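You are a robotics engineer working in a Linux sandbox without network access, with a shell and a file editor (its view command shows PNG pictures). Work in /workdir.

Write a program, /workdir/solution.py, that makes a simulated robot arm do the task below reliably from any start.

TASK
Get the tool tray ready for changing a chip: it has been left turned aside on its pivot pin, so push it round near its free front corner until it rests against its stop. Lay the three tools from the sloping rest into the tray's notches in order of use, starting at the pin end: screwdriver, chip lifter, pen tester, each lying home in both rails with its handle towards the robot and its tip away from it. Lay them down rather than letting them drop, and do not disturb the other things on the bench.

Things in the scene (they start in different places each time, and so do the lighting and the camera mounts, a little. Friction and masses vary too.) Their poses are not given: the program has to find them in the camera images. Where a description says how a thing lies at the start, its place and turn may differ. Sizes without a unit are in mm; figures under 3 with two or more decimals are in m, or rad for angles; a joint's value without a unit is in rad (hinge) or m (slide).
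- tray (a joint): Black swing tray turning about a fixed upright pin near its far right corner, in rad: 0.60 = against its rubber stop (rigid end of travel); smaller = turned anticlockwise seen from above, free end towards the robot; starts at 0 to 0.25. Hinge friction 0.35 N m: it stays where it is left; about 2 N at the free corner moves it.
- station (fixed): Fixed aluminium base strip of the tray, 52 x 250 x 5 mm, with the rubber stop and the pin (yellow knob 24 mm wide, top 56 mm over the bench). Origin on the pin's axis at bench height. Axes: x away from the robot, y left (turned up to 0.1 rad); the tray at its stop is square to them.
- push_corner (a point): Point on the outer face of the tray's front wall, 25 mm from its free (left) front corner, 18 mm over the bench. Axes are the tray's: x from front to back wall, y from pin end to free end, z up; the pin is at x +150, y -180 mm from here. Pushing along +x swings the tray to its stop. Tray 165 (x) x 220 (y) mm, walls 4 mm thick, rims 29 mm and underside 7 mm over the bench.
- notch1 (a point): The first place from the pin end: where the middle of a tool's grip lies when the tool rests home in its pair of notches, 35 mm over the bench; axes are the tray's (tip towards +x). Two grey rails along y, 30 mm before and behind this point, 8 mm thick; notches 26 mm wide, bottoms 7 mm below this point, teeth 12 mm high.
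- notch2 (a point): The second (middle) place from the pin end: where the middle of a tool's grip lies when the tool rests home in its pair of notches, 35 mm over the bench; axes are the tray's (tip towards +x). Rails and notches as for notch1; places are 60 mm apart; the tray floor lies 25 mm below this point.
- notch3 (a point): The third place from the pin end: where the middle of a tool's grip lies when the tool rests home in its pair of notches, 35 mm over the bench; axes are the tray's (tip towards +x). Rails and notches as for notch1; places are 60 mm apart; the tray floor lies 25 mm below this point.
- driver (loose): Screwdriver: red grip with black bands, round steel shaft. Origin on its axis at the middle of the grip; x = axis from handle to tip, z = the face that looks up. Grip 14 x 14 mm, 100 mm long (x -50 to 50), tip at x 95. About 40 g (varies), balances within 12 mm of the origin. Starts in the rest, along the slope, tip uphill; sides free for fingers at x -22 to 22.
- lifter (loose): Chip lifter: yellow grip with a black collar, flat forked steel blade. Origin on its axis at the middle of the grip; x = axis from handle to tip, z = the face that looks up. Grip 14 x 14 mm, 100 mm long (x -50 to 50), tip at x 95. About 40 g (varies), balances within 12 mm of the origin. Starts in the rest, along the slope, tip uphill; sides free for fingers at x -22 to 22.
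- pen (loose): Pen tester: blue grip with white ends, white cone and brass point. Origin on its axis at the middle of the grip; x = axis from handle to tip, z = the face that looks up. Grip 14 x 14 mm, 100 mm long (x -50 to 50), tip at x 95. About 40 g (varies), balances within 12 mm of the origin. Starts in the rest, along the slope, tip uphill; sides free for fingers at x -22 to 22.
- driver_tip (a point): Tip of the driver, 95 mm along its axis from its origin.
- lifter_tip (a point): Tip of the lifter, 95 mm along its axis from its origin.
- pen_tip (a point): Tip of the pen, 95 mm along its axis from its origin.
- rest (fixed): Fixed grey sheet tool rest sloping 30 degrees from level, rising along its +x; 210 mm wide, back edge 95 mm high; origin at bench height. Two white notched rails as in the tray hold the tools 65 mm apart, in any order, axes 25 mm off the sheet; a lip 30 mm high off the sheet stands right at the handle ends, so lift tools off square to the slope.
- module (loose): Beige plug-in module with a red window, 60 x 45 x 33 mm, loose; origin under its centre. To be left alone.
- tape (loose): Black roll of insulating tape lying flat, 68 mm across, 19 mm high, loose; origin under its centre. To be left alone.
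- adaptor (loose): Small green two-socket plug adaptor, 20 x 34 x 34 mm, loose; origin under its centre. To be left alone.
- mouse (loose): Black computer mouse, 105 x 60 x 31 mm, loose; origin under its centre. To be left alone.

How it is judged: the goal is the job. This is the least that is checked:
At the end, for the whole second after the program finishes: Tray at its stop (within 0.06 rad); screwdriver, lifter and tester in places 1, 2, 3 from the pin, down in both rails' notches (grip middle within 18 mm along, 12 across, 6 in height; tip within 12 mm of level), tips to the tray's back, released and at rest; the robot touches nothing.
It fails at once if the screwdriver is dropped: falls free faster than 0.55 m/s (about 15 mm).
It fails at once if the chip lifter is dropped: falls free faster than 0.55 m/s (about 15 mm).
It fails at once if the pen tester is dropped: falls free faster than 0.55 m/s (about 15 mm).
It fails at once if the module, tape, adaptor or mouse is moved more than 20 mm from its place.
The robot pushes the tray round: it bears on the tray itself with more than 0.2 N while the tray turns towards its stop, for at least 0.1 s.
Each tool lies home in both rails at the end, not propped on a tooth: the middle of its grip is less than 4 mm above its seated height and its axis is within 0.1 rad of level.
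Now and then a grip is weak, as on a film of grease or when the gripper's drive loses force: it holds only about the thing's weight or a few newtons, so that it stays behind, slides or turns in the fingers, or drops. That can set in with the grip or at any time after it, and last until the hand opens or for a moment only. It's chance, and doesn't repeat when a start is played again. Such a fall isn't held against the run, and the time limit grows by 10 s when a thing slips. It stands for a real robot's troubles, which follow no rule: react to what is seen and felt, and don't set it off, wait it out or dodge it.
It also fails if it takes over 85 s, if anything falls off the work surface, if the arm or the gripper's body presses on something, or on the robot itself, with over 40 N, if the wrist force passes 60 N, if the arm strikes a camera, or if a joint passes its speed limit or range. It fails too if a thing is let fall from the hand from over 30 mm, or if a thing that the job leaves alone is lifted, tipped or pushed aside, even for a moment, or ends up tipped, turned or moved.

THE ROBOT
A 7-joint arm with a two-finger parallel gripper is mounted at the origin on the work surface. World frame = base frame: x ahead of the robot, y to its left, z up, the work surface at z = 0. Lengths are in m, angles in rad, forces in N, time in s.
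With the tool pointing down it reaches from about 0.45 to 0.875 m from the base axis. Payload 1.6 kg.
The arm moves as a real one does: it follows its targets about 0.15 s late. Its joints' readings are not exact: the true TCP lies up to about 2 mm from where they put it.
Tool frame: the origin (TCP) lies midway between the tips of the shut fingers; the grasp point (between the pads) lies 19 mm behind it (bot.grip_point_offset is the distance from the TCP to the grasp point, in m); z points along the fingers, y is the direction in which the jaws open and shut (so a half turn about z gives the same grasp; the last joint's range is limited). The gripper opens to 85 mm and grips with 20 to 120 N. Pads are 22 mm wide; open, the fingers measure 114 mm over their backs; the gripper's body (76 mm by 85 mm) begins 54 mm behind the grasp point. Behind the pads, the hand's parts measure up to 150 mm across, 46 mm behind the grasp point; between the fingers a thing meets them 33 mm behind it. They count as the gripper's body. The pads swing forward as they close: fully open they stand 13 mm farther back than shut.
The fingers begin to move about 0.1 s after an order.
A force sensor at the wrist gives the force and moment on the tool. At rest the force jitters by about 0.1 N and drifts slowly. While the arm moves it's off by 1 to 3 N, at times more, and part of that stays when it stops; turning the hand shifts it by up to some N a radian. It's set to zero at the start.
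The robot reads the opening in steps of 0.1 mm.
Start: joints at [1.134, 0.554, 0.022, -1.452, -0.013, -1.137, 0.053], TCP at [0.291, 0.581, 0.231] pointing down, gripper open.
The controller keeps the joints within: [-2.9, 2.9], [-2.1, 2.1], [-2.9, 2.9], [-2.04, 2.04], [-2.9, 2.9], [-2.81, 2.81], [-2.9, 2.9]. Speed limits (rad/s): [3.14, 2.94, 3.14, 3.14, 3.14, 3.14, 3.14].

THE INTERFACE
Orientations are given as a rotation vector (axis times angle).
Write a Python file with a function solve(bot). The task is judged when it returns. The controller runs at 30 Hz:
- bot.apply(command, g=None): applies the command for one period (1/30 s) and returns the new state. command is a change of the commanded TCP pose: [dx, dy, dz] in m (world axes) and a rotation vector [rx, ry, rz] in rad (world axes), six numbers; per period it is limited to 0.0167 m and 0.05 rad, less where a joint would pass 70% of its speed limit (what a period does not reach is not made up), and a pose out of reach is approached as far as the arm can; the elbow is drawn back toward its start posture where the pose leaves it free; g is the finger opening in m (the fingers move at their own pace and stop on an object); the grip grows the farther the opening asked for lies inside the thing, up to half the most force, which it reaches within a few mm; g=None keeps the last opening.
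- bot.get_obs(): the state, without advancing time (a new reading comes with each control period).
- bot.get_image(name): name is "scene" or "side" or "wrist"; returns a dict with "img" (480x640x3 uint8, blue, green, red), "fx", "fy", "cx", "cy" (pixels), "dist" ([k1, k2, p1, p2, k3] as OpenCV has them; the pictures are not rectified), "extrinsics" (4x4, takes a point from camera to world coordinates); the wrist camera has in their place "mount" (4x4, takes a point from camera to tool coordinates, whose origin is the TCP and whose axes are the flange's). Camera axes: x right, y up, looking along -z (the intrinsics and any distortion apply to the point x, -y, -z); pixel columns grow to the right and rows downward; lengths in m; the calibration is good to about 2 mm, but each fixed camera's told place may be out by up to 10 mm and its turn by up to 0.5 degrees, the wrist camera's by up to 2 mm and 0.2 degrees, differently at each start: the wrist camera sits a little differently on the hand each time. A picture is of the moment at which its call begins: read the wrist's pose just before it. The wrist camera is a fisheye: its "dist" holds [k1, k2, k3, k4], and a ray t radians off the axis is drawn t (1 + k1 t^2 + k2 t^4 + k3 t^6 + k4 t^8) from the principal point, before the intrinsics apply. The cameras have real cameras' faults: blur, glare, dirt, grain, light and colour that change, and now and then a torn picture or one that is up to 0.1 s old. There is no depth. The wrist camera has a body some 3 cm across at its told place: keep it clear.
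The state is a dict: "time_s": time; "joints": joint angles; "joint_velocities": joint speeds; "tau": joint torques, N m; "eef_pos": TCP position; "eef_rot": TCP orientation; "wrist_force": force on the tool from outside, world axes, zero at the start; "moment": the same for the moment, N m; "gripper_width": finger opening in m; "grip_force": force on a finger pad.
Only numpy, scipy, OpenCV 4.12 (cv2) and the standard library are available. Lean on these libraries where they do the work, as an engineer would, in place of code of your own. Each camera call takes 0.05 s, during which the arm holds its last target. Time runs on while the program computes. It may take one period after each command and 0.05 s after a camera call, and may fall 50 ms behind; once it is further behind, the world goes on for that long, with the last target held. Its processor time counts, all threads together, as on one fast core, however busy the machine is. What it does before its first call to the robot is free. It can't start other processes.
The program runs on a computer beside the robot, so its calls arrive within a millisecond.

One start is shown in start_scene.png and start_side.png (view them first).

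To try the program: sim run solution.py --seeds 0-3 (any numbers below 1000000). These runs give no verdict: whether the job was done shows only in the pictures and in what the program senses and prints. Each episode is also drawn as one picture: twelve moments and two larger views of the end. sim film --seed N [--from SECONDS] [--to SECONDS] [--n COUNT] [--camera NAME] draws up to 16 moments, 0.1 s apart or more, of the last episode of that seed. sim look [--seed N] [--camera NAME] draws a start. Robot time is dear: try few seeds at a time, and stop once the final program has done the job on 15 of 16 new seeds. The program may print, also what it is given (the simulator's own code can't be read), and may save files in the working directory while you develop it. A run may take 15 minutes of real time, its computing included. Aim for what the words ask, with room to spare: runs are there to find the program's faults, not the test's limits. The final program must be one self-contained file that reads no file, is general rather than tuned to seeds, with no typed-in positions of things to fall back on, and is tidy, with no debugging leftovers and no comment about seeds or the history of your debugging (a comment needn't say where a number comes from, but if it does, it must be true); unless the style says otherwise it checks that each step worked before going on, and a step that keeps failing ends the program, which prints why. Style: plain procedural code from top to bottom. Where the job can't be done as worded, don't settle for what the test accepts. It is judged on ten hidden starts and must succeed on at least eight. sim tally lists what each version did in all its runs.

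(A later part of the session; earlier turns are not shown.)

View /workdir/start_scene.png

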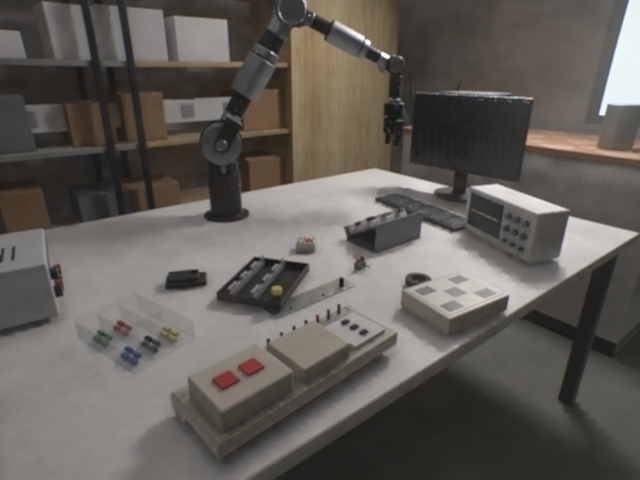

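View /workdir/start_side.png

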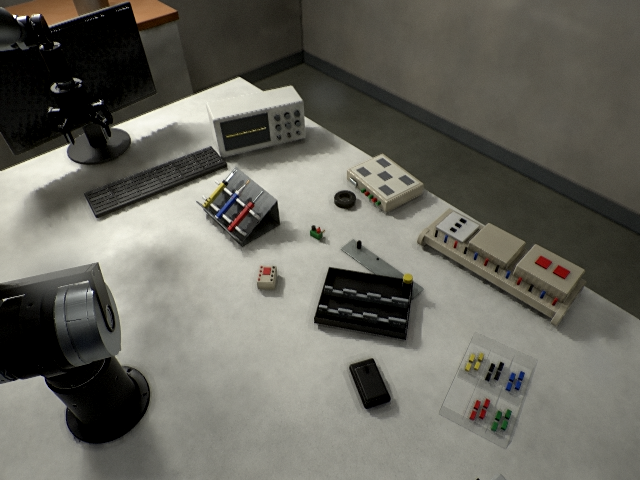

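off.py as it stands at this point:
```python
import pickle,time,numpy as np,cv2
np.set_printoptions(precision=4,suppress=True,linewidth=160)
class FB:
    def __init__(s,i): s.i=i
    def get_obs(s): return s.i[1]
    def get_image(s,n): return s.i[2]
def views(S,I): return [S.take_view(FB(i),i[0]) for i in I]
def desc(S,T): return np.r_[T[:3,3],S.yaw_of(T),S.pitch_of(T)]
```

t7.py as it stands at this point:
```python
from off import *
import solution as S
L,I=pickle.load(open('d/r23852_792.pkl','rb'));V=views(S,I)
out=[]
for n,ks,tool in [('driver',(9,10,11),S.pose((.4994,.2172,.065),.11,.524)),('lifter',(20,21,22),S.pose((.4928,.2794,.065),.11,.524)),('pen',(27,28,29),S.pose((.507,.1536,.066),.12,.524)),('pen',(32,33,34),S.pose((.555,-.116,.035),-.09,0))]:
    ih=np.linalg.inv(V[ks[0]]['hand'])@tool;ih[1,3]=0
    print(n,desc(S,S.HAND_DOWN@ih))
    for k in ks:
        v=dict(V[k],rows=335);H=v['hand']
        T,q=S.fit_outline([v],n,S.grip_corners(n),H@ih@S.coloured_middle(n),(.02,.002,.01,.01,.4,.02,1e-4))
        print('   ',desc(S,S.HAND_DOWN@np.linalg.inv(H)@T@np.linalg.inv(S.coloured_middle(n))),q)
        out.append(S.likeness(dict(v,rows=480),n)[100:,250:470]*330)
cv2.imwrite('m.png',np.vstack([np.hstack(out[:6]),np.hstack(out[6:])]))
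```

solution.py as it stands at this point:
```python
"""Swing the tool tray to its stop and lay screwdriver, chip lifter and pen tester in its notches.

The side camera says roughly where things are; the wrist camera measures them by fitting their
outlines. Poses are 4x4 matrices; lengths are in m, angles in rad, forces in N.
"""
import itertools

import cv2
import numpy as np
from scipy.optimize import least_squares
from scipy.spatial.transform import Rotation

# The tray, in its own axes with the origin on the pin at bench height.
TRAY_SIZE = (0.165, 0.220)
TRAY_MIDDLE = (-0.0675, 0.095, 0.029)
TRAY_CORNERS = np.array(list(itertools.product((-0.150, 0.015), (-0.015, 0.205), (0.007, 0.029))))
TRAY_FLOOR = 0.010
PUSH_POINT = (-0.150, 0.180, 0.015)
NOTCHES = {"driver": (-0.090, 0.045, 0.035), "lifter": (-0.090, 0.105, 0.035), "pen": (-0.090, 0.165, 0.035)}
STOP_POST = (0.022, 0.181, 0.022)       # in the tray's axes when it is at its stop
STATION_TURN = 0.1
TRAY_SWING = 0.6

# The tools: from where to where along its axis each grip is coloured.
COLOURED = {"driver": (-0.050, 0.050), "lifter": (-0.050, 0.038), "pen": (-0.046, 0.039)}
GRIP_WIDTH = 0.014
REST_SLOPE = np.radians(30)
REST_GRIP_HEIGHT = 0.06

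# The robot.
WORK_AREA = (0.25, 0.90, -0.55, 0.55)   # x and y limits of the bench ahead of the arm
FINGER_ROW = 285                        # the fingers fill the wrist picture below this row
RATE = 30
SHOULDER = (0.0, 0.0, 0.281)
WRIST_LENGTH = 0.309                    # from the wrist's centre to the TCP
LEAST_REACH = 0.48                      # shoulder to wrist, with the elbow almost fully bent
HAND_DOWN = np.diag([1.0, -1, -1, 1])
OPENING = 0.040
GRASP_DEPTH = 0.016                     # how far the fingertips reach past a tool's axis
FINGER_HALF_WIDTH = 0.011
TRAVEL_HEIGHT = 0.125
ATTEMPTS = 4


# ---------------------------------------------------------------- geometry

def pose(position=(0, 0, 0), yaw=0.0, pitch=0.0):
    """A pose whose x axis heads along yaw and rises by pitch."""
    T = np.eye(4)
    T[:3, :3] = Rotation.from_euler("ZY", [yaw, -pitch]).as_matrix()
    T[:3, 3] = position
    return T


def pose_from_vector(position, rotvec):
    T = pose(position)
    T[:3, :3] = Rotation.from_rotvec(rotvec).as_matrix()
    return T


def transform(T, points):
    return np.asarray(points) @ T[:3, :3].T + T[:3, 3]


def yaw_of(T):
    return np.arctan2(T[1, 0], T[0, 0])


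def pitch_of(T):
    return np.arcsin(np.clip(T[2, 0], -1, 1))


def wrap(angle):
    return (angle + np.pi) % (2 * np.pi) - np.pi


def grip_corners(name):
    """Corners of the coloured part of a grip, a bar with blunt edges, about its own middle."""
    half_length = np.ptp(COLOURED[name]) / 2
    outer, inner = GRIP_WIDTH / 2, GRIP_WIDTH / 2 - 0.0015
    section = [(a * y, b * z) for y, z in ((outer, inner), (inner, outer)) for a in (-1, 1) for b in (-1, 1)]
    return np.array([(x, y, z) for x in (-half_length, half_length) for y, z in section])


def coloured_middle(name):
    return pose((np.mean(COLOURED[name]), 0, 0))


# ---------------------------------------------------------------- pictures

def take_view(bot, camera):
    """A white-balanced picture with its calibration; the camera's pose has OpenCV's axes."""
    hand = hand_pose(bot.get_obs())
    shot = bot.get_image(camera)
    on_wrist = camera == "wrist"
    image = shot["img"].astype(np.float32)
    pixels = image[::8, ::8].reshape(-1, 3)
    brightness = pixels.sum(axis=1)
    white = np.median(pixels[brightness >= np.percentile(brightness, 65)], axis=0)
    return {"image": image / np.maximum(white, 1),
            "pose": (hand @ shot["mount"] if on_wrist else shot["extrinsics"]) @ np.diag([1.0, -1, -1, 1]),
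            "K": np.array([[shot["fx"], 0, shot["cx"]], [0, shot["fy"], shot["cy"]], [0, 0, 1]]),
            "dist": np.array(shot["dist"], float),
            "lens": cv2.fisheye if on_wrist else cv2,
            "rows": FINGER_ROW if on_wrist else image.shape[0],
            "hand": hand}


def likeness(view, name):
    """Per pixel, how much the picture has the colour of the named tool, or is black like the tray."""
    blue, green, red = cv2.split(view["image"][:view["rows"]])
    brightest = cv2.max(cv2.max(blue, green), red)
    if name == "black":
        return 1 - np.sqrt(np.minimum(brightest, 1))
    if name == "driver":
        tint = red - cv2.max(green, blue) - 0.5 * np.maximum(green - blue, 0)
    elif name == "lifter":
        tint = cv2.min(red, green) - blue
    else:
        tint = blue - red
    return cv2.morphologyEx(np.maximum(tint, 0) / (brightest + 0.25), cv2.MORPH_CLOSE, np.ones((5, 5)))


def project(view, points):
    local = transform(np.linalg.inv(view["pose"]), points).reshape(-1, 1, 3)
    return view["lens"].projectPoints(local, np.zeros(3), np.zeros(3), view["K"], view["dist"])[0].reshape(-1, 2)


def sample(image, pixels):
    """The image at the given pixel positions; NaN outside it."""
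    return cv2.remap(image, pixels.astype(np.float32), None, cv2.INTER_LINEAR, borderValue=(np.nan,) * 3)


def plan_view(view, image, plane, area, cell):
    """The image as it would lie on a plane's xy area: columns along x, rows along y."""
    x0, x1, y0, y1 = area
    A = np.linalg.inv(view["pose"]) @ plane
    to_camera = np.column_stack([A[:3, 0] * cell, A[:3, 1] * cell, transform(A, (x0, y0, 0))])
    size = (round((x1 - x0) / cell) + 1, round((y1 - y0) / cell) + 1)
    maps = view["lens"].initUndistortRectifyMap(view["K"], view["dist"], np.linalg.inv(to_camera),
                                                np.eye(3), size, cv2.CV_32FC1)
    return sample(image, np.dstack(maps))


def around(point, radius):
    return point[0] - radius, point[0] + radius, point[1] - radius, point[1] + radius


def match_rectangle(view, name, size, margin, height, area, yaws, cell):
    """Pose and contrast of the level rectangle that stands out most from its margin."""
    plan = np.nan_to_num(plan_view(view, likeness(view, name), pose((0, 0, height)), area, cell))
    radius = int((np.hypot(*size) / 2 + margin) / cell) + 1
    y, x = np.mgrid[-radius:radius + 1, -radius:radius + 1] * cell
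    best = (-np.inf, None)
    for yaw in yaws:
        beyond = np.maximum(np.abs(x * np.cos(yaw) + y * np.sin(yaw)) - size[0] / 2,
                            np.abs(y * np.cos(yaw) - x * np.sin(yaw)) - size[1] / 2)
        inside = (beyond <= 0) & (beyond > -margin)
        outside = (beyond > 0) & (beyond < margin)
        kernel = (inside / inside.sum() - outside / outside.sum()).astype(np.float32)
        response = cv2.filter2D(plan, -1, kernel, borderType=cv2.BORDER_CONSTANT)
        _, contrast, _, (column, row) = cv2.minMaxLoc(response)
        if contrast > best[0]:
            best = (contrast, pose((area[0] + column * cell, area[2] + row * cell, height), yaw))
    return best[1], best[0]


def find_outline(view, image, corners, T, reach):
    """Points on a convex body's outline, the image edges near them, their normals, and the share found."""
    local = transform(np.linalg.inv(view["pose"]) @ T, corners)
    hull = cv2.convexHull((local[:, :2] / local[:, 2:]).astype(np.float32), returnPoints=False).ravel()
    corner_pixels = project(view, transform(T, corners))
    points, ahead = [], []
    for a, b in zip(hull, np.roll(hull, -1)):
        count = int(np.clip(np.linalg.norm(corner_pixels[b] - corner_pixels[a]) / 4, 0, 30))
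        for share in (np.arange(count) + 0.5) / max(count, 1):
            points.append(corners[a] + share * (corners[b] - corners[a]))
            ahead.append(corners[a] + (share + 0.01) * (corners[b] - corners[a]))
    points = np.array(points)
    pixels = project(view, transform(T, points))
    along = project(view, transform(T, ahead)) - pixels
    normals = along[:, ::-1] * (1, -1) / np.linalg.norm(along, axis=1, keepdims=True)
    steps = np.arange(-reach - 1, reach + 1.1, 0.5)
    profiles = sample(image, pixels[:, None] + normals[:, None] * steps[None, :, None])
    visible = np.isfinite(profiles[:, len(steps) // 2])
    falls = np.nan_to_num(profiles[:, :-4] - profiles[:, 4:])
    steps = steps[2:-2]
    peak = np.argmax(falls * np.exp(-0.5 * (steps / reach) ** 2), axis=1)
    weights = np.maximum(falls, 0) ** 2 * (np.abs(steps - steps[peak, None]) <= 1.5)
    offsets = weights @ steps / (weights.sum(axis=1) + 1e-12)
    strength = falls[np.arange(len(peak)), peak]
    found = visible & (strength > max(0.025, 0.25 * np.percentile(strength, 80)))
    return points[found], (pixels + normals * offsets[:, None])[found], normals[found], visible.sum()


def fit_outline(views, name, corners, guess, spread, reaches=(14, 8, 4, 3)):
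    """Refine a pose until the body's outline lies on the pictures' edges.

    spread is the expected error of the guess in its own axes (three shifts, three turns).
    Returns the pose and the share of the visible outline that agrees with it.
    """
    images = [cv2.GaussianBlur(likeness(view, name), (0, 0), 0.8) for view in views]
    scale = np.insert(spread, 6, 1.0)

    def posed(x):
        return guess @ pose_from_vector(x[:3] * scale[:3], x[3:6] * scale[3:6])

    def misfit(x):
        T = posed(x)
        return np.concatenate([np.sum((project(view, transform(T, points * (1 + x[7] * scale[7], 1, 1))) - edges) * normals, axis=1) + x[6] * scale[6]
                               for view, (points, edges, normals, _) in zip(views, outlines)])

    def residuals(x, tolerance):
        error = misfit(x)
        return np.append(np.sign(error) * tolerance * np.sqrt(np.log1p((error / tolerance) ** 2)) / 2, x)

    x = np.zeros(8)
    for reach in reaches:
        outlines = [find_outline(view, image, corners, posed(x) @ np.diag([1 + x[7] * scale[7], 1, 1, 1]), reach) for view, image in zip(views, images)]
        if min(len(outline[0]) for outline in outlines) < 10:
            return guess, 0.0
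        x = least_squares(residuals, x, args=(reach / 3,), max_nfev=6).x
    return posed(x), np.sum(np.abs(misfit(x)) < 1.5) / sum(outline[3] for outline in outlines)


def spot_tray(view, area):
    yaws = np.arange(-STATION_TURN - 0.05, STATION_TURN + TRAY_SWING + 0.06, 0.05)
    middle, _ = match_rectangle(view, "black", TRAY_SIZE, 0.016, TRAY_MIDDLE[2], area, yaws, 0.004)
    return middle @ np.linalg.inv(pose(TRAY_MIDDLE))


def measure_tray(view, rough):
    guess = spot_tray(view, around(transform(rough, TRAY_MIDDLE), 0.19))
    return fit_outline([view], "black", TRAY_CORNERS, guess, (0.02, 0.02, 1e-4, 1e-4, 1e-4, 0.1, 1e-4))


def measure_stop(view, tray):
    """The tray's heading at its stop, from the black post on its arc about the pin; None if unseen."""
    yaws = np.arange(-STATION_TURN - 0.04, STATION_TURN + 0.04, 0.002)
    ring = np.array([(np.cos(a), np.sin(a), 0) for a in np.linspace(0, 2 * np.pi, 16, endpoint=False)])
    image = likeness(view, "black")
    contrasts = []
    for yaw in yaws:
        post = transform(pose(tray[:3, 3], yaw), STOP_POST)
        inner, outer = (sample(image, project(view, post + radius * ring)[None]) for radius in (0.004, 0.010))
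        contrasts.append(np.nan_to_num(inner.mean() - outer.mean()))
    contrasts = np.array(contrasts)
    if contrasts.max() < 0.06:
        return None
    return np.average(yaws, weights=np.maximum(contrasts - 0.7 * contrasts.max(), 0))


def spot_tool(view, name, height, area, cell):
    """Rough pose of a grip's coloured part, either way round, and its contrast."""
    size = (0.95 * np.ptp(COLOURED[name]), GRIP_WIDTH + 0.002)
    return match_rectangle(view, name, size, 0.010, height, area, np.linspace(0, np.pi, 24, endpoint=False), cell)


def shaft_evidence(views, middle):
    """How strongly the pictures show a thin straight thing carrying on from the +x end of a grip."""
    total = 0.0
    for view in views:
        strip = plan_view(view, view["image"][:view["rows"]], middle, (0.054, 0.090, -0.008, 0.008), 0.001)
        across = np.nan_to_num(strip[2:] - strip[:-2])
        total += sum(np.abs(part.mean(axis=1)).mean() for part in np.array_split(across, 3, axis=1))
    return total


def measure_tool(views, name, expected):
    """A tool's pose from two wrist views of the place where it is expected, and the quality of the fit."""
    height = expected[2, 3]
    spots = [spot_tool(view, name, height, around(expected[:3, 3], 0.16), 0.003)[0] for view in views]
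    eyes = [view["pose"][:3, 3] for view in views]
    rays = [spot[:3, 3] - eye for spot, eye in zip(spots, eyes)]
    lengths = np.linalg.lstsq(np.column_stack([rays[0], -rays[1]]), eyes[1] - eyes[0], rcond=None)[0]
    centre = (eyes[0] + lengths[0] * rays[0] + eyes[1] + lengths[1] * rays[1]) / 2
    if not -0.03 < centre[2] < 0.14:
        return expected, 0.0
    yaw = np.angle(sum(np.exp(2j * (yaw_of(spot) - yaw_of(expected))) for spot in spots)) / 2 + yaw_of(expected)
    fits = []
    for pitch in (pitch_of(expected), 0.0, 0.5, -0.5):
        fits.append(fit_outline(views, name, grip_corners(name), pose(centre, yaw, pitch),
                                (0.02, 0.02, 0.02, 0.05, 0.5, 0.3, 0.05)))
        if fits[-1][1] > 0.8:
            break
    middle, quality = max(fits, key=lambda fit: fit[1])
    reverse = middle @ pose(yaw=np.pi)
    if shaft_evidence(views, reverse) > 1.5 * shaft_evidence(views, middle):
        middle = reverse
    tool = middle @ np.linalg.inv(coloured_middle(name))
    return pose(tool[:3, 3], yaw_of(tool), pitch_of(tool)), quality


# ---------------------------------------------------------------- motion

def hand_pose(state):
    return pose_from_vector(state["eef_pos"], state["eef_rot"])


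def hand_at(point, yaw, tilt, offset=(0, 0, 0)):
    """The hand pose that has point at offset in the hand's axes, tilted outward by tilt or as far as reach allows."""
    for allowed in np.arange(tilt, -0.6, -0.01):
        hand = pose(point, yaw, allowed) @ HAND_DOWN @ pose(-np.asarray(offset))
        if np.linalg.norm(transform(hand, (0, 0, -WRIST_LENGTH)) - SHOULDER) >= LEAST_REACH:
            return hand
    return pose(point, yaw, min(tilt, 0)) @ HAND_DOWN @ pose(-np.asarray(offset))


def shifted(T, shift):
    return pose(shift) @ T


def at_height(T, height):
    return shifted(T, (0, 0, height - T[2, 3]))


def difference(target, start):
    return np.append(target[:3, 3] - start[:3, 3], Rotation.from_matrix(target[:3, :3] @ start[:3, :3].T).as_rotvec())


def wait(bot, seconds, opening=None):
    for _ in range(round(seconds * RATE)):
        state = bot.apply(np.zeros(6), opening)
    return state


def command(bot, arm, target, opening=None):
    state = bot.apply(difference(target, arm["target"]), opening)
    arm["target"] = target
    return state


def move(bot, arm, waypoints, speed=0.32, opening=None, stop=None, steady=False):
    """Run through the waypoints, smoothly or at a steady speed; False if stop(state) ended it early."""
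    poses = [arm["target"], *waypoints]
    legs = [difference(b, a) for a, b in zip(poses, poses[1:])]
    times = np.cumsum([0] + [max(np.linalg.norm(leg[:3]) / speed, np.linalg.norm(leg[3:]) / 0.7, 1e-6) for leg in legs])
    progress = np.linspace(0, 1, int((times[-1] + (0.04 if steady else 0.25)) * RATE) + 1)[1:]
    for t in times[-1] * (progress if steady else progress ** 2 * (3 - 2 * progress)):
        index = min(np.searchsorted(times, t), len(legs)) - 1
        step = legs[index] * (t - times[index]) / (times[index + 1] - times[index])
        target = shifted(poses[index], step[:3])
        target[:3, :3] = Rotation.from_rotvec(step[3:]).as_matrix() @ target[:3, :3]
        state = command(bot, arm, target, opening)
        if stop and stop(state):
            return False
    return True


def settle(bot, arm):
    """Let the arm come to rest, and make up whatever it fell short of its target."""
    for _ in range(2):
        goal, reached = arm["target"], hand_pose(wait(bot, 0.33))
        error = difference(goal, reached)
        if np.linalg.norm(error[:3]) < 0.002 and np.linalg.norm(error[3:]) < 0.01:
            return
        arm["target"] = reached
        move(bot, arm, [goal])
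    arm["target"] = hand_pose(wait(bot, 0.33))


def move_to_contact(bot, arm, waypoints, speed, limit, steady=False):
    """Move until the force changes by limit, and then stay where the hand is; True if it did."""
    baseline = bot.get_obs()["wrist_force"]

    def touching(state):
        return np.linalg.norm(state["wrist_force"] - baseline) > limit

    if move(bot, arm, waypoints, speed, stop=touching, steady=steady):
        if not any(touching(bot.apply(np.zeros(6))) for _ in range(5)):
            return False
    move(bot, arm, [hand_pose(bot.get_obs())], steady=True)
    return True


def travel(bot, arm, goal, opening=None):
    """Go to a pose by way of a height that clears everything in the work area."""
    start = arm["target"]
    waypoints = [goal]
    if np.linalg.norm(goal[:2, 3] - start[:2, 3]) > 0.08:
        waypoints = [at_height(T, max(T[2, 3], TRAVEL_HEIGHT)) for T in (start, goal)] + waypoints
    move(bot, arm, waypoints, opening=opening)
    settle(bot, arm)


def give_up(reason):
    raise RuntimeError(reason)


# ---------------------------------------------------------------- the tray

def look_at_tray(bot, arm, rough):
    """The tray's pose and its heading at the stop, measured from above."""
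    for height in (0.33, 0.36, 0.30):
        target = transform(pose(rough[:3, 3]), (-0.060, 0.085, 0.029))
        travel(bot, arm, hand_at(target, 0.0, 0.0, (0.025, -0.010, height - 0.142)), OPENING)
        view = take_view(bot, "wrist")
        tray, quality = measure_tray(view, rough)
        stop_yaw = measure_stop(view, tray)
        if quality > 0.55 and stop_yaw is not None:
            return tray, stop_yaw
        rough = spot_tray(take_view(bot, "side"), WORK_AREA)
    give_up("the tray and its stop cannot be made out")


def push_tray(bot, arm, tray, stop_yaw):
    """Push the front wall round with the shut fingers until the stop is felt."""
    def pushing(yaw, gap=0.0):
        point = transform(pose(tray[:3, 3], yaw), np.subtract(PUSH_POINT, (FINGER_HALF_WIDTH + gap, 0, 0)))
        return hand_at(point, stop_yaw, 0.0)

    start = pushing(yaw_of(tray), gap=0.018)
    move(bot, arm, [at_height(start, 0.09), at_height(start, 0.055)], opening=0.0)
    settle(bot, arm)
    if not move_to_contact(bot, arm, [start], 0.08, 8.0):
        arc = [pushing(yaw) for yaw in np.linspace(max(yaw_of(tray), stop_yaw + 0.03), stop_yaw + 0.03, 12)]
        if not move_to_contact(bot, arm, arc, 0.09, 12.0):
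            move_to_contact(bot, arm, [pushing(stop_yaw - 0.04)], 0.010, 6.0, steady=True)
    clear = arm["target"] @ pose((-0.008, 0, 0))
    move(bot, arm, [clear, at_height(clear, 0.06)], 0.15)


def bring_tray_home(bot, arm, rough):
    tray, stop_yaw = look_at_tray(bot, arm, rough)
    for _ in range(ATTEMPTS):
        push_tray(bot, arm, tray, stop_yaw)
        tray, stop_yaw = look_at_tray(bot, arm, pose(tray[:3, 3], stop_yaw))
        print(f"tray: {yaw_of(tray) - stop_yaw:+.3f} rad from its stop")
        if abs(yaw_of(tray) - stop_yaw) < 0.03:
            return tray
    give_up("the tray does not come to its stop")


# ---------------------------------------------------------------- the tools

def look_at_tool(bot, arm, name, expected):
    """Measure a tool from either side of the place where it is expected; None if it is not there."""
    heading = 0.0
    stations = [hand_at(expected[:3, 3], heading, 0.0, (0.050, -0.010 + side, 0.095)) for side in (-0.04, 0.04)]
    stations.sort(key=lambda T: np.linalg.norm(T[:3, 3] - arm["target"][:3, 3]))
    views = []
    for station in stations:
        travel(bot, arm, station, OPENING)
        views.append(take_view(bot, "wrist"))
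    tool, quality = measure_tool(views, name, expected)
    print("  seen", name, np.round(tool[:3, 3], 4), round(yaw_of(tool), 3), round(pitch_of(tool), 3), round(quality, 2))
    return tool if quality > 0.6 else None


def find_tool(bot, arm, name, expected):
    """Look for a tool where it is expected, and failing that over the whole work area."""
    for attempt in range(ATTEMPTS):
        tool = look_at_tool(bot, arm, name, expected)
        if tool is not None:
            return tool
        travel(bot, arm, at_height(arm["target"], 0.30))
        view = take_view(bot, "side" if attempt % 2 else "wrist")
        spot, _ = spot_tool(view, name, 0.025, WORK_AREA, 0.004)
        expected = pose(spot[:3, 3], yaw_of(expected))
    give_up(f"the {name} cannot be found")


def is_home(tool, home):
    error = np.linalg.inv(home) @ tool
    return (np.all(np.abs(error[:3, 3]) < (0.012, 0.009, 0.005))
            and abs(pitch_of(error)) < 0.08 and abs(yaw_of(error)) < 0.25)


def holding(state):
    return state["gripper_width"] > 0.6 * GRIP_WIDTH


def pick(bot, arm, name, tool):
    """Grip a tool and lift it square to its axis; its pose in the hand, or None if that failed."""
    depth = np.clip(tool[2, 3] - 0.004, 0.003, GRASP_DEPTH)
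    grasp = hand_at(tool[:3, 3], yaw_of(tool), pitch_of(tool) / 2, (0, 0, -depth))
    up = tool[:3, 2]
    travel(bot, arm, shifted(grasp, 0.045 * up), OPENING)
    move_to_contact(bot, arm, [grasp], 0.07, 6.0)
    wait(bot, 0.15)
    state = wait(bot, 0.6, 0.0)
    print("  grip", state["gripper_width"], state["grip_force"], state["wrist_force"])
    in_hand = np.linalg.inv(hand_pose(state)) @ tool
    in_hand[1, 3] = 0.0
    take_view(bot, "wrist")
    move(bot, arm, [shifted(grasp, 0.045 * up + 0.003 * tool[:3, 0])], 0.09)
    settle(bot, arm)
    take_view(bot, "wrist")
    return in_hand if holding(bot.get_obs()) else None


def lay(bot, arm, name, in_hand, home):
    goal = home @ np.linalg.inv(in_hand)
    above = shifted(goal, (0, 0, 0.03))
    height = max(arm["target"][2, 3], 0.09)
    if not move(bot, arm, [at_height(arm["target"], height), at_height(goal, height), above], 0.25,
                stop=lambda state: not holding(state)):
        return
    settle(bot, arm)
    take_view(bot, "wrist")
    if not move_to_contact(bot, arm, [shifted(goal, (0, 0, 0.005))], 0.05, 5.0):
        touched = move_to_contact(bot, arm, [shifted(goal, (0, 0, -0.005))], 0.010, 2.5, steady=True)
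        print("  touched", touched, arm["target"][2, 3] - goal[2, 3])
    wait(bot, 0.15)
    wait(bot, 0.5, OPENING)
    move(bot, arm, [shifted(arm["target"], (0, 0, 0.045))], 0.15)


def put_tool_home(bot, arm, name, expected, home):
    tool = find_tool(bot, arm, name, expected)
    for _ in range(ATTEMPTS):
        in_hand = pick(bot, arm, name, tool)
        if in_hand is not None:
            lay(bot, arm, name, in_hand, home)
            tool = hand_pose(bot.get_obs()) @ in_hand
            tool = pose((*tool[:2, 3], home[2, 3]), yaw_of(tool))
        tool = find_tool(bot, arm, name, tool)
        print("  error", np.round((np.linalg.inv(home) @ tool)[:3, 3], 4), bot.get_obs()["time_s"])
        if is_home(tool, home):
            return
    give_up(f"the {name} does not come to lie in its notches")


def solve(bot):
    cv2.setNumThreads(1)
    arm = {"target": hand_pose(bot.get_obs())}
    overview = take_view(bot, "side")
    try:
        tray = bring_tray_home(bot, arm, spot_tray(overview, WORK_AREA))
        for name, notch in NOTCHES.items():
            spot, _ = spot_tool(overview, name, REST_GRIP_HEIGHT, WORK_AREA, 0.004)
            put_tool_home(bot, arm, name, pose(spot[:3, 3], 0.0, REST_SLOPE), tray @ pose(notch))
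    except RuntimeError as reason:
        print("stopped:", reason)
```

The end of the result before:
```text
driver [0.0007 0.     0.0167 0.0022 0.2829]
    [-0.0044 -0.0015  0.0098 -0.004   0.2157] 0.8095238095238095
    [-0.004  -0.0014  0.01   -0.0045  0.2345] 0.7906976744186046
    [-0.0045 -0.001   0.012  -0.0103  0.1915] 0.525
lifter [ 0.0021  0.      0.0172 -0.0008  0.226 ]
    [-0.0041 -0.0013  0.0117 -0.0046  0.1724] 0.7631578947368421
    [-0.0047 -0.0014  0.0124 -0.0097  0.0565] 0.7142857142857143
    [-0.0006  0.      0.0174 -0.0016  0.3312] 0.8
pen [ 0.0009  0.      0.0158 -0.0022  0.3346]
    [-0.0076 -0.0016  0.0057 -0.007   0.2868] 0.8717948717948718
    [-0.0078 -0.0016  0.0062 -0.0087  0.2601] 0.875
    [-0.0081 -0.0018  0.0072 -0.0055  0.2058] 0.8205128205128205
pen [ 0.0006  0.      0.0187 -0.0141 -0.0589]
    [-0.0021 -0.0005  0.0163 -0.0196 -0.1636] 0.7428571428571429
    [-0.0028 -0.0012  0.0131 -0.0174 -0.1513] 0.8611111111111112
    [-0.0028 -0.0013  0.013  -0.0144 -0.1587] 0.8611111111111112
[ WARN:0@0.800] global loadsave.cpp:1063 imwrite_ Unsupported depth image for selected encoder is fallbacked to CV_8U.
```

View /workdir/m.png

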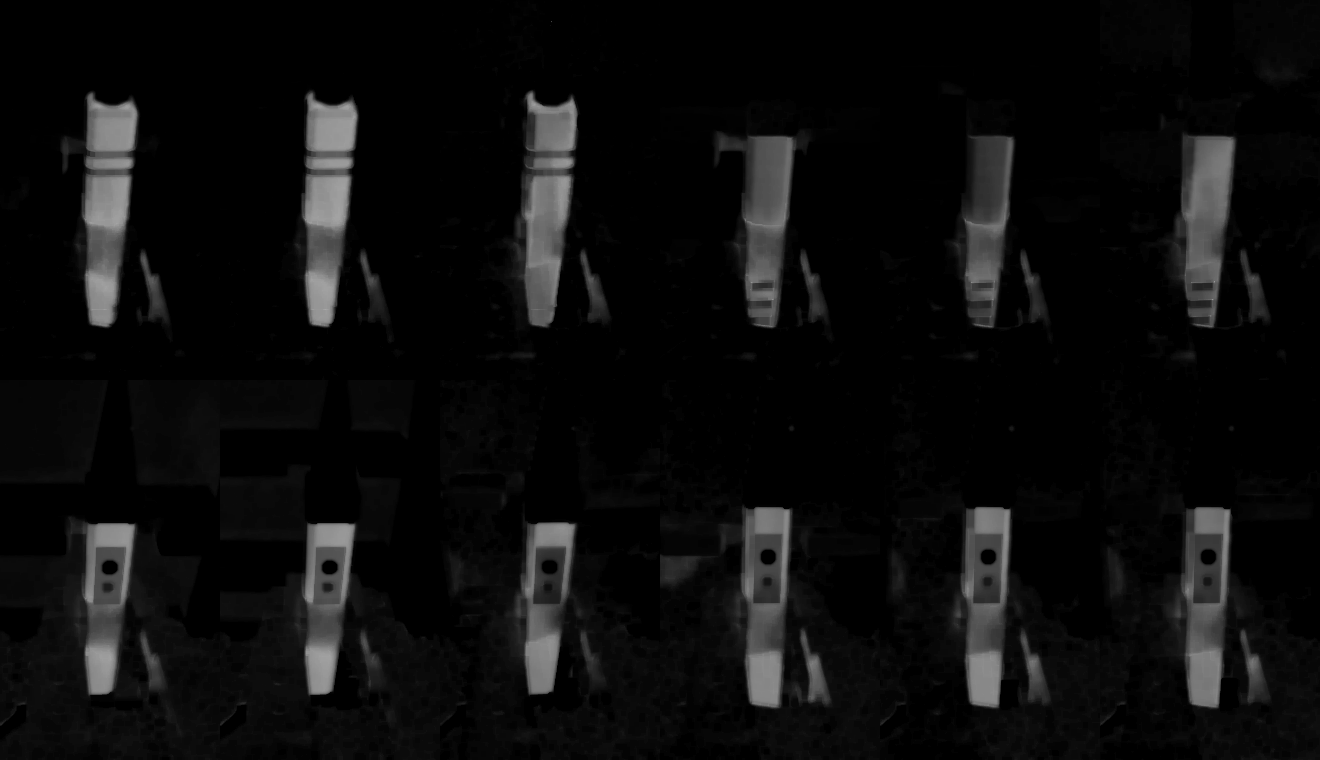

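```bash
cd /workdir; python3 - <<'E'
s=open('solution.py').read()
s=s.replace('''    for allowed in np.arange(tilt, -0.6, -0.01):
        hand = pose(point, yaw, allowed) @ HAND_DOWN @ pose(-np.asarray(offset))
        if np.linalg.norm(transform(hand, (0, 0, -WRIST_LENGTH)) - SHOULDER) >= LEAST_REACH:
            return hand
    return pose(point, yaw, min(tilt, 0)) @ HAND_DOWN @ pose(-np.asarray(offset))
''','''    for allowed in sorted(np.linspace(-MOST_TILT, MOST_TILT, 121), key=lambda other: abs(other - tilt)):
        hand = pose(point, yaw, allowed) @ HAND_DOWN @ pose(-np.asarray(offset))
        if REACH[0] <= np.linalg.norm(transform(hand, (0, 0, -WRIST_LENGTH)) - SHOULDER) <= REACH[1]:
            return hand
    give_up(f"the place {np.round(point, 2)} is out of reach")
''')
s=s.replace("tilted outward by tilt or as far as reach allows","tilted as near to tilt as reach allows")
s=s.replace("LEAST_REACH = 0.48                      # shoulder to wrist, with the elbow almost fully bent","REACH = (0.48, 0.91)                    # shoulder to wrist, least and most\nMOST_TILT = 0.6")
s=s.replace("TRAVEL_HEIGHT = 0.125","TRAVEL_HEIGHT = 0.12\nFIRM_GRIP = 20.0").replace("TRAY_FLOOR = 0.010\n","")
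s=s.replace('''below this row
''','''below this row
PALM_ROW = 450                          # between the fingers a held tool shows down to this row
''')
s=s.replace('''    tool = middle @ np.linalg.inv(coloured_middle(name))
    return pose(tool[:3, 3], yaw_of(tool), pitch_of(tool)), quality
''','''    tool = middle @ np.linalg.inv(coloured_middle(name))
    return pose(tool[:3, 3], yaw_of(tool), REST_SLOPE if in_rest(tool) else pitch_of(tool)), quality


def in_rest(tool):
    return abs(pitch_of(tool) - REST_SLOPE) < 0.1 and abs(tool[2, 3] - REST_GRIP_HEIGHT) < 0.007


def held_marks(view, name):
    """Rows of the front and back ends of a held grip's coloured part, and its width near the front."""
    image = likeness({**view, "rows": PALM_ROW}, name)
    column = round(project(view, transform(view["hand"], (0.03, 0, 0)))[0, 0])
    level = np.percentile(image[250:, column - 5:column + 6], 80)
    mask = cv2.morphologyEx((image > max(0.3 * level, 0.08)).astype(np.uint8), cv2.MORPH_CLOSE, np.ones((13, 1)))
    mask = cv2.morphologyEx(mask, cv2.MORPH_OPEN, np.ones((1, 15)))
    labels = cv2.connectedComponents(mask)[1]
    crossed = labels[200:, column][labels[200:, column] > 0]
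    if len(crossed) < 30:
        return None
    widths = (labels == np.bincount(crossed).argmax()).sum(axis=1)
    rows = np.flatnonzero(widths)
    return np.array([rows[0], rows[-1], np.median(widths[rows[0] + 5:rows[0] + 55])])


def expected_marks(view, name, in_hand):
    """What held_marks gives for a tool with this pose in the hand, but for a constant error."""
    pixels = project(view, transform(view["hand"] @ in_hand @ coloured_middle(name), grip_corners(name)))
    front = np.array_split(pixels, 2)[1]
    return np.array([front[:, 1].min(), min(pixels[:, 1].max(), PALM_ROW), np.ptp(front[:, 0])])


def measure_slip(view, name, in_hand, first_marks):
    """The tool's pose in the hand now, from how its marks have moved since it was gripped, and whether they have."""
    marks = held_marks(view, name)
    print("  marks", first_marks, marks, np.round(expected_marks(view, name, in_hand)))
    if marks is None or first_marks is None:
        return in_hand, True
    if np.all(np.abs(marks - first_marks)[:2] <= (4, 6)):
        return in_hand, False
    wanted = expected_marks(view, name, in_hand) + marks - first_marks

    def slipped(x):
        return shifted(in_hand, (0, 0, x[0])) @ pose(pitch=x[1]) @ pose((x[2], 0, 0))

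    def residuals(x):
        return np.append((expected_marks(view, name, slipped(x)) - wanted) / (2, 6, 2), x / (0.007, 0.5, 0.008))

    fits = [least_squares(residuals, (0, turn, 0), x_scale=(0.01, 0.3, 0.01), max_nfev=15) for turn in (-0.7, 0, 0.5)]
    print("  slip", [(np.round(f.x, 3), round(f.cost, 1)) for f in fits])
    return slipped(min(fits, key=lambda fit: fit.cost).x), True
''')
s=s.replace("REST_GRIP_HEIGHT = 0.06","REST_GRIP_HEIGHT = 0.065")
s=s[:s.index("def bring_tray_home")]+'''def bring_tray_home(bot, arm, tray):
    """Push the tray until it is seen to stand at its stop; its pose there."""
    for attempt in range(ATTEMPTS + 1):
        tray, stop_yaw = look_at_tray(bot, arm, tray)
        print(f"tray: {yaw_of(tray) - stop_yaw:+.3f} rad from its stop", np.round(tray[:2, 3], 3), round(stop_yaw, 3))
        if abs(yaw_of(tray) - stop_yaw) < 0.03:
            return tray
        if attempt < ATTEMPTS:
            push_tray(bot, arm, tray, stop_yaw)
    give_up("the tray does not come to its stop")


# ---------------------------------------------------------------- the tools

def survey(bot, arm, point):
    """Two wrist views of a point, one from either side."""
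    stations = [hand_at(point, 0.0, 0.0, (0.042, -0.010 + side, 0.100)) for side in (-0.045, 0.045)]
    views = []
    for station in sorted(stations, key=lambda T: np.linalg.norm(T[:3, 3] - arm["target"][:3, 3])):
        travel(bot, arm, station, OPENING)
        views.append(take_view(bot, "wrist"))
    return views


def find_tool(bot, arm, name, expected):
    """Look for a tool where it is expected, and failing that over the whole work area."""
    for camera in ("wrist", "side", "wrist", "side"):
        views = survey(bot, arm, expected[:3, 3])
        tool, quality = measure_tool(views, name, expected)
        print("  seen", name, np.round(tool[:3, 3], 4), round(yaw_of(tool), 3), round(pitch_of(tool), 3), round(quality, 2), round(bot.get_obs()["time_s"], 1))
        if quality > 0.6:
            if np.linalg.norm(tool[:2, 3] - expected[:2, 3]) < 0.05:
                return tool
            expected = tool
            continue
        travel(bot, arm, at_height(arm["target"], 0.30))
        spot, _ = spot_tool(take_view(bot, camera), name, 0.025, WORK_AREA, 0.004)
        expected = pose(spot[:3, 3], yaw_of(expected))
    give_up(f"the {name} cannot be found")


def is_home(tool, home):
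    error = np.linalg.inv(home) @ tool
    print("  error", np.round(error[:3, 3], 4), round(pitch_of(error), 3), round(yaw_of(error), 3))
    return (np.all(np.abs(error[:3, 3]) < (0.012, 0.009, 0.0045))
            and abs(pitch_of(error)) < 0.09 and abs(yaw_of(error)) < 0.25)


def holding(state):
    return 0.7 * GRIP_WIDTH < state["gripper_width"] < 1.6 * GRIP_WIDTH


def pick(bot, arm, name, tool, along):
    """Grip a tool at along on its axis and lift it; its pose in the hand and its marks, or None."""
    point = transform(tool, (along, 0, 0))
    bearing = np.arctan2(point[1], point[0])
    yaw = np.clip(yaw_of(tool), max(bearing - 2.7, -2.9), min(bearing + 2.7, 2.9))   # the last joint's range
    grasp = hand_at(point, yaw, pitch_of(tool) / 2, (0, 0, -GRASP_DEPTH))
    up = tool[:3, 2]
    clear_sides = in_rest(tool)
    opening = OPENING if clear_sides or yaw != yaw_of(tool) else NARROW_OPENING
    travel(bot, arm, shifted(grasp, 0.040 * up), opening)
    if move_to_contact(bot, arm, [grasp], 0.06 if clear_sides else 0.018, 4.0, steady=not clear_sides):
        move(bot, arm, [shifted(arm["target"], 0.0025 * up)])   # the pads swing forward as they close
    wait(bot, 0.1)
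    state = wait(bot, 0.6, 0.0)
    if holding(state) and state["grip_force"] < FIRM_GRIP:
        print(f"{name}: the grip is weak, gripping again")
        wait(bot, 0.5, opening)
        state = wait(bot, 0.6, 0.0)
    print("  grip", state["gripper_width"], round(state["grip_force"], 1), np.round(state["wrist_force"], 1), np.round(arm["target"][:3, 3] - grasp[:3, 3], 4))
    seen = HAND_DOWN @ np.linalg.inv(hand_pose(state)) @ tool
    in_hand = HAND_DOWN @ pose(seen[:3, 3] * (1, 0, 1), 0.0, pitch_of(seen))   # the pads centre it and square it
    marks = held_marks(take_view(bot, "wrist"), name)
    if not holding(state):
        wait(bot, 0.4, opening)
    move(bot, arm, [shifted(arm["target"], 0.040 * up + 0.003 * tool[:3, 0])], 0.09)
    return (in_hand, marks) if holding(state) and holding(wait(bot, 0.1)) else None


def hand_for(home, in_hand):
    """The hand pose that puts the held tool home, as nearly level as the hand can tilt."""
    return hand_at(home[:3, 3], yaw_of(home), -pitch_of(HAND_DOWN @ in_hand), in_hand[:3, 3])


def lay(bot, arm, name, in_hand, marks, home):
    """Carry the held tool to its notches, lower it until it is felt to rest there, and let go."""
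    route = [at_height(arm["target"], TRAVEL_HEIGHT), at_height(hand_for(home, in_hand), TRAVEL_HEIGHT - 0.02)]
    if move(bot, arm, route, 0.25, stop=lambda state: not holding(state)):
        settle(bot, arm)
    if not holding(bot.get_obs()):
        return False
    in_hand, slipped = measure_slip(take_view(bot, "wrist"), name, in_hand, marks)
    goal = hand_for(home, in_hand)
    clearance = 0.014
    if slipped:
        print(f"{name}: it has slipped in the fingers")
        clearance += 0.012 + 0.09 * abs(np.sin(pitch_of(goal @ in_hand)))
        move(bot, arm, [at_height(goal, max(arm["target"][2, 3], goal[2, 3] + clearance))])
    if not move(bot, arm, [shifted(goal, (0, 0, clearance))], 0.12, stop=lambda state: not holding(state)):
        return False
    wait(bot, 0.2)
    seat = shifted(goal, (0, 0, -0.006))
    touched = move_to_contact(bot, arm, [seat], 0.013, 2.5, steady=True)
    print("  touched", touched, round(arm["target"][2, 3] - goal[2, 3], 4))
    if touched and (slipped or arm["target"][2, 3] - goal[2, 3] > 0.004):
        ease_grip(bot)
        touched = move_to_contact(bot, arm, [seat], 0.013, 6.0, steady=True)
        print("  touched", touched, round(arm["target"][2, 3] - goal[2, 3], 4))
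    wait(bot, 0.1)
    wait(bot, 0.45, OPENING)
    move(bot, arm, [shifted(arm["target"], (0, 0, 0.04))], 0.15)
    return True


def ease_grip(bot):
    """Loosen the grip until the tool can turn in the fingers and settle on both rails."""
    state = bot.get_obs()
    opening = state["gripper_width"] - 0.002
    for _ in range(15):
        if state["grip_force"] < FIRM_GRIP or not holding(state):
            return
        opening += 0.0003
        state = wait(bot, 0.13, opening)
        print("   ease", round(opening, 4), state["gripper_width"], round(state["grip_force"], 1))


def put_tool_home(bot, arm, name, expected, home):
    """Move a tool from wherever it lies until it is seen to lie home."""
    tool = find_tool(bot, arm, name, expected)
    for along in (0.0, 0.0, 0.014, -0.014, 0.0, 0.0):
        if is_home(tool, home):
            break
        held = pick(bot, arm, name, tool, 0.0 if in_rest(tool) else along)
        if held is None:
            print(f"{name}: it did not come up with the hand")
        elif lay(bot, arm, name, *held, home):
            tool = home
        else:
            print(f"{name}: it fell from the fingers")
            last_held = hand_pose(bot.get_obs()) @ held[0]
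            tool = pose((*last_held[:2, 3], home[2, 3]), yaw_of(last_held))
        tool = find_tool(bot, arm, name, tool)
    if not is_home(tool, home):
        give_up(f"the {name} does not come to lie in its notches")
    print(f"{name}: home")


def do_job(bot):
    arm = {"target": hand_pose(bot.get_obs())}
    overview = take_view(bot, "side")
    tray = bring_tray_home(bot, arm, spot_tray(overview, WORK_AREA))
    to_move = {name: pose(spot_tool(overview, name, REST_GRIP_HEIGHT, WORK_AREA, 0.004)[0][:3, 3], 0.0, REST_SLOPE)
               for name in NOTCHES}
    for _ in range(ATTEMPTS):
        for name, expected in to_move.items():
            put_tool_home(bot, arm, name, expected, tray @ pose(NOTCHES[name]))
        tray = bring_tray_home(bot, arm, tray)
        views = survey(bot, arm, transform(tray, NOTCHES["lifter"]))
        to_move = {}
        for name, notch in NOTCHES.items():
            home = tray @ pose(notch)
            tool, quality = measure_tool(views, name, home)
            if quality < GOOD_FIT or not is_home(tool, home):
                to_move[name] = home
        if not to_move:
            return
    give_up("the tools do not stay in their notches")


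def solve(bot):
    cv2.setNumThreads(1)
    try:
        do_job(bot)
        print("done: the tray is at its stop and all three tools lie home")
    except RuntimeError as reason:
        print("stopped:", reason)
'''
s=s.replace("quality > 0.6","quality > GOOD_FIT").replace("OPENING = 0.040\n","OPENING = 0.040\nNARROW_OPENING = 0.030\n").replace("ATTEMPTS = 4\n","ATTEMPTS = 4\nGOOD_FIT = 0.6\n")
s=s.replace("(0.025, -0.010, height - 0.142)","(0.040, -0.010, height - 0.142)").replace("(-0.060, 0.085, 0.029)","(-0.075, 0.085, 0.029)")
open('solution.py','w').write(s)
E
cat > t7.py <<'E'
from off import *
import solution as S
L,I=pickle.load(open('d/r23852_792.pkl','rb'));V=views(S,I)
for n,ks,tool in [('driver',(9,10,11),S.pose((.4994,.2172,.065),.11,.524)),('lifter',(20,21,22),S.pose((.4928,.2794,.065),.11,.524)),('pen',(27,28,29),S.pose((.507,.1536,.066),.12,.524)),('pen',(32,33,34),S.pose((.555,-.116,.035),-.09,0))]:
    ih=np.linalg.inv(V[ks[0]]['hand'])@tool;ih[1,3]=0
    print(n,S.expected_marks(V[ks[0]],n,ih),[S.held_marks(V[k],n) for k in ks])
for p in np.arange(-1.2,.8,.2): print(round(p,1),S.expected_marks(V[32],'pen',ih@S.pose(pitch=p)))
E
python3 t7.py
```

```text
driver [192.0089 431.3212  54.852 ] [array([202., 425.,  50.]), array([202., 425.,  50.]), array([204., 425.,  51.])]
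lifter [221.7678 434.5716  51.4671] [array([236., 426.,  47.]), array([236., 426.,  39.]), array([236., 426.,  51.])]
pen [226.3924 420.0273  52.318 ] [array([243., 414.,  47.]), array([243., 414.,  46.]), array([242., 413.,  48.])]
pen [219.6531 450.      48.1907] [array([227., 426.,  49.]), array([227., 426.,  45.]), array([227., 426.,  44.])]
-1.2 [254.1326 450.      35.738 ]
-1.0 [241.1961 450.      37.0962]
-0.8 [230.7236 450.      38.7485]
-0.6 [223.3563 450.      40.7033]
-0.4 [219.833  450.      42.9562]
-0.2 [220.9745 450.      45.4767]
-0.0 [219.6531 450.      48.1907]
0.2 [221.9564 440.8947  50.958 ]
0.4 [229.9436 424.359   53.5546]
0.6 [244.2739 406.2021  55.6785]
```

```bash
cd /workdir; python3 - <<'E'
s=open('solution.py').read()
s=s.replace("PALM_ROW = 450","PALM_ROW = 426")
a=s.index("    widths = (labels ==");b=s.index("def expected_marks")
s=s[:a]+'''    rows = np.flatnonzero((labels == np.bincount(crossed).argmax()).any(axis=1))
    band = cv2.blur(np.minimum(image, 0.3), (2, 5))[rows[0] + 8:rows[0] + 50]
    rises = band[:, 2:] - band[:, :-2]
    left = np.argmax(rises[:, column - 40:column - 8], axis=1) - 40
    right = np.argmin(rises[:, column + 5:column + 60], axis=1) + 5
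    return np.array([rows[0], rows[-1], trim_mean(right - left, 0.25)])


'''+s[b:]
s=s.replace("import Rotation\n","import Rotation\nfrom scipy.stats import trim_mean\n")
s=s.replace("np.all(np.abs(marks - first_marks)[:2] <= (4, 6))","np.all(np.abs(marks - first_marks) <= (4, 6, 3.5))")
s=s.replace('''    if not move(bot, arm, [shifted(goal, (0, 0, clearance))], 0.12, stop=lambda state: not holding(state)):
        return False
    wait(bot, 0.2)
    seat = shifted(goal, (0, 0, -0.006))
    touched = move_to_contact(bot, arm, [seat], 0.013, 2.5, steady=True)
''','''    seat = shifted(goal, (0, 0, -0.006))
    touched = (move_to_contact(bot, arm, [shifted(goal, (0, 0, clearance))], 0.08, 4.0)
               or move_to_contact(bot, arm, [seat], 0.013, 2.5, steady=True))
''')
open('solution.py','w').write(s)
E
python3 t7.py | head -4; cat solution.py wrap.txt > dev.py; sim run dev.py --seeds 1-4
```

```text
driver [192.0089 426.      54.852 ] [array([202.    , 425.    ,  49.1818]), array([202.    , 425.    ,  49.5909]), array([204., 425.,  50.])]
lifter [221.7678 426.      51.4671] [array([236.    , 425.    ,  45.4545]), array([236.    , 425.    ,  44.9545]), array([236.    , 425.    ,  51.6818])]
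pen [226.3924 420.0273  52.318 ] [array([243.    , 414.    ,  46.3182]), array([243.    , 414.    ,  45.5455]), array([242.    , 413.    ,  46.0909])]
pen [219.6531 426.      48.1907] [array([227., 425.,  44.]), array([227., 425.,  44.]), array([227.    , 425.    ,  43.8182])]
seed 1: ran (59.93 s, 0.4 s of it while the program computed)
  peaks (forces smoothed over 0.04 s; joint_speed as a share of its limit): {'wrist_N': 21.9, 'joint_speed': 0.36}
  printed:
    tray: +0.507 rad from its stop [ 0.651 -0.121] 0.101
    tray: +0.003 rad from its stop [ 0.651 -0.12 ] 0.088
      seen driver [0.514  0.279  0.0652] 0.121 0.524 0.98 12.5
      error [-0.0102  0.3652  0.0302] 0.524 0.03
      grip 0.012862 60.3 [-7.  -1.4 12.2] [0. 0. 0.]
      marks [205.         425.          48.27272727] [205.         425.          50.95454545] [193. 426.  54.]
      touched True -0.0012
      seen driver [ 0.5588 -0.0823  0.0355] 0.091 -0.006 0.99 23.8
      error [0.0015 0.0013 0.0005] -0.006 -0.0
      error [0.0015 0.0013 0.0005] -0.006 -0.0
    driver: home
      seen lifter [0.505  0.4053 0.0695] 0.118 0.524 0.88 26.8
      error [-0.0077  0.4318  0.0345] 0.524 0.027
      grip 0.012862 59.6 [-1.8 -2.3  4.8] [0. 0. 0.]
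      marks [267.         425.          42.81818182] [267.         425.          46.86363636] [231. 426.  51.]
      slip [(array([-0.003,  0.107,  0.003]), np.float64(0.2)), (array([-0.003,  0.107,  0.003]), np.float64(0.2)), (array([-0.003,  0.107,  0.003]), np.float64(0.2))]
    lifter: it has slipped in the fingers
      touched True 0.0062
       ease 0.0112 0.012862 60.3
       ease 0.0115 0.012862 60.3
       ease 0.0118 0.012862 60.3
       ease 0.0121 0.012862 60.3
       ease 0.0124 0.012862 60.3
       ease 0.0127 0.012862 56.6
       ease 0.013 0.013080000000000001 45.0
       ease 0.0133 0.013407 32.6
       ease 0.0136 0.013625000000000002 19.9
      touched True 0.002
      seen lifter [ 0.5429 -0.0235  0.0369] 0.094 -0.009 0.99 40.9
      error [-0.009   0.0013  0.0019] -0.009 0.003
      error [-0.009   0.0013  0.0019] -0.009 0.003
    lifter: home
      seen pen [0.5063 0.3408 0.0652] 0.115 0.524 0.98 43.5
      error [-0.0122  0.3074  0.0302] 0.524 0.024
    pen: the grip is weak, gripping again
      grip 0.012862 59.2 [-2.7 -0.6  3.8] [0. 0. 0.]
      marks [241.         425.          46.22727273] [241.         425.          48.45454545] [226. 426.  51.]
      touched True -0.0011
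      seen pen [0.5496 0.0373 0.0372] 0.093 -0.016 0.96 55.7
      error [0.0033 0.0012 0.0022] -0.016 0.002
      error [0.0033 0.0012 0.0022] -0.016 0.002
    pen: home
    tray: +0.003 rad from its stop [ 0.651 -0.12 ] 0.089
      error [ 0.0014  0.001  -0.0009] -0.005 -0.001
      error [-0.0088  0.0012  0.0021] -0.008 0.003
      error [ 0.003   0.0013 -0.001 ] 0.008 -0.001
    done: the tray is at its stop and all three tools lie home
    log d/r24163_470.pkl
seed 2: ran (59.71 s, 0.41 s of it while the program computed)
  peaks (forces smoothed over 0.04 s; joint_speed as a share of its limit): {'wrist_N': 14.81, 'joint_speed': 0.41}
  printed:
    tray: +0.436 rad from its stop [ 0.674 -0.242] -0.072
    tray: -0.004 rad from its stop [ 0.674 -0.243] -0.081
      seen driver [0.5581 0.2393 0.0651] 0.006 0.524 0.94 13.0
      error [-0.0661  0.4252  0.0301] 0.524 0.092
      grip 0.012862 59.3 [-3.8  1.2  4.5] [0. 0. 0.]
      marks [207.         331.          48.59090909] [207.         425.          48.77272727] [193. 426.  54.]
      slip [(array([-0.   ,  0.006,  0.   ]), np.float64(122.7)), (array([-0.   ,  0.006,  0.   ]), np.float64(122.7)), (array([-0.   ,  0.006,  0.   ]), np.float64(122.7))]
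    driver: it has slipped in the fingers
      touched True -0.0012
       ease 0.0112 0.012862 60.2
       ease 0.0115 0.012862 60.0
       ease 0.0118 0.012862 60.0
       ease 0.0121 0.012862 60.0
       ease 0.0124 0.012862 60.0
       ease 0.0127 0.012862 57.4
       ease 0.013 0.013080000000000001 45.6
       ease 0.0133 0.013407 33.1
       ease 0.0136 0.013625000000000002 20.5
       ease 0.0139 0.013843000000000001 7.7
      touched False -0.006
      seen driver [ 0.5887 -0.1902  0.0338] -0.085 0.001 0.99 27.4
      error [ 0.001  -0.0001 -0.0012] 0.001 0.001
      error [ 0.001  -0.0001 -0.0012] 0.001 0.001
    driver: home
      seen lifter [0.5637 0.1755 0.0689] 0.005 0.524 0.87 30.1
      error [-0.055   0.3022  0.0339] 0.524 0.091
      grip 0.012862 59.2 [-3.1 -1.9  5.7] [0. 0. 0.]
      marks [264.         425.          45.77272727] [264.         425.          46.40909091] [230. 426.  51.]
      touched True -0.0005
      seen lifter [ 0.5891 -0.1301  0.0344] -0.084 -0.003 0.99 41.2
      error [-0.0037 -0.0002 -0.0006] -0.003 0.001
      error [-0.0037 -0.0002 -0.0006] -0.003 0.001
    lifter: home
      seen pen [0.5551 0.3041 0.0635] 0.01 0.524 0.97 44.1
      error [-0.0746  0.3695  0.0285] 0.524 0.096
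      grip 0.012862 59.3 [-1.9 -2.1  4.9] [0. 0. 0.]
      marks [234.  425.   46.5] [234. 425.  47.] [228. 426.  51.]
      touched True -0.0015
      seen pen [ 0.6037 -0.071   0.0343] -0.087 -0.004 1.0 55.5
      error [ 0.0058 -0.0001 -0.0007] -0.004 -0.002
      error [ 0.0058 -0.0001 -0.0007] -0.004 -0.002
    pen: home
    tray: -0.005 rad from its stop [ 0.674 -0.242] -0.08
      error [ 0.001  -0.0002 -0.0004] 0.002 0.0
      error [-0.0036 -0.0003 -0.0005] -0.0 0.002
      error [ 0.0059 -0.0003 -0.002 ] 0.005 -0.004
    done: the tray is at its stop and all three tools lie home
    log d/r24162_850.pkl
seed 3: ran (57.49 s, 0.39 s of it while the program computed)
  peaks (forces smoothed over 0.04 s; joint_speed as a share of its limit): {'wrist_N': 14.75, 'joint_speed': 0.37}
  printed:
    tray: +0.564 rad from its stop [ 0.68  -0.256] 0.028
    tray: -0.006 rad from its stop [ 0.68  -0.257] 0.021
      seen driver [0.5435 0.3084 0.0667] 0.194 0.524 0.99 13.5
      error [-0.038   0.5222  0.0317] 0.524 0.179
      grip 0.012753 59.4 [-2.  -2.6  5.7] [0. 0. 0.]
      marks [206.         425.          49.81818182] [207.         425.          50.59090909] [194. 426.  54.]
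      touched True -0.0003
      seen driver [ 0.5897 -0.2127  0.0352] 0.015 -0.001 1.0 25.4
      error [0.0008 0.0005 0.0002] -0.001 0.001
      error [0.0008 0.0005 0.0002] -0.001 0.001
    driver: home
      seen lifter [0.5676 0.1792 0.0663] 0.197 0.524 0.94 28.2
      error [-0.0158  0.3327  0.0313] 0.524 0.183
      grip 0.012753 59.2 [-2.2 -1.9  5.3] [0. 0. 0.]
      marks [243.         425.          47.13636364] [243.         425.          45.63636364] [230. 426.  51.]
      touched True -0.0001
      seen lifter [ 0.5909 -0.1528  0.0352] 0.014 0.001 1.0 39.3
      error [0.0028 0.0004 0.0002] 0.001 0.0
      error [0.0028 0.0004 0.0002] 0.001 0.0
    lifter: home
      seen pen [0.5555 0.2448 0.0659] 0.194 0.524 0.91 42.1
      error [-0.0269  0.3384  0.0309] 0.524 0.18
      grip 0.012862 59.2 [-2.2 -2.   5.5] [0. 0. 0.]
      marks [240.         425.          48.86363636] [240.         425.          47.27272727] [227. 426.  51.]
      touched True -0.0008
      seen pen [ 0.5906 -0.0927  0.0346] 0.015 -0.002 0.96 53.3
      error [ 0.0034  0.0004 -0.0004] -0.002 0.001
      error [ 0.0034  0.0004 -0.0004] -0.002 0.001
    pen: home
    tray: -0.006 rad from its stop [ 0.679 -0.257] 0.02
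      error [0.0008 0.0004 0.0004] 0.003 0.002
      error [0.0029 0.0003 0.0004] -0.003 0.001
      error [ 0.0035  0.0003 -0.0002] 0.0 0.0
    done: the tray is at its stop and all three tools lie home
    log d/r24159_249.pkl
seed 4: ran (25.24 s, 0.66 s of it while the program computed)
  peaks (forces smoothed over 0.04 s; joint_speed as a share of its limit): {'wrist_N': 8.69, 'joint_speed': 0.25}
  printed:
    tray: +0.432 rad from its stop [ 0.695 -0.259] -0.068
    tray: -0.006 rad from its stop [ 0.694 -0.26 ] -0.078
      seen driver [ 0.5915 -0.5363  0.0038] -0.075 -0.029 0.32 12.9
      seen driver [ 0.577  -0.5352  0.0315] -0.01 -0.026 0.14 16.2
      seen driver [ 0.5818 -0.5324  0.0315] 0.043 0.682 0.28 19.5
      seen driver [ 0.5827 -0.5321  0.0307] 0.054 0.65 0.28 22.8
    stopped: the driver cannot be found
    log d/r24136_918.pkl
seed 1 drawn, picture: /workdir/pics/film_7_1.png
seed 2 drawn, picture: /workdir/pics/film_7_2.png
seed 3 drawn, picture: /workdir/pics/film_7_3.png
seed 4 drawn, picture: /workdir/pics/film_7_4.png
4 run
```

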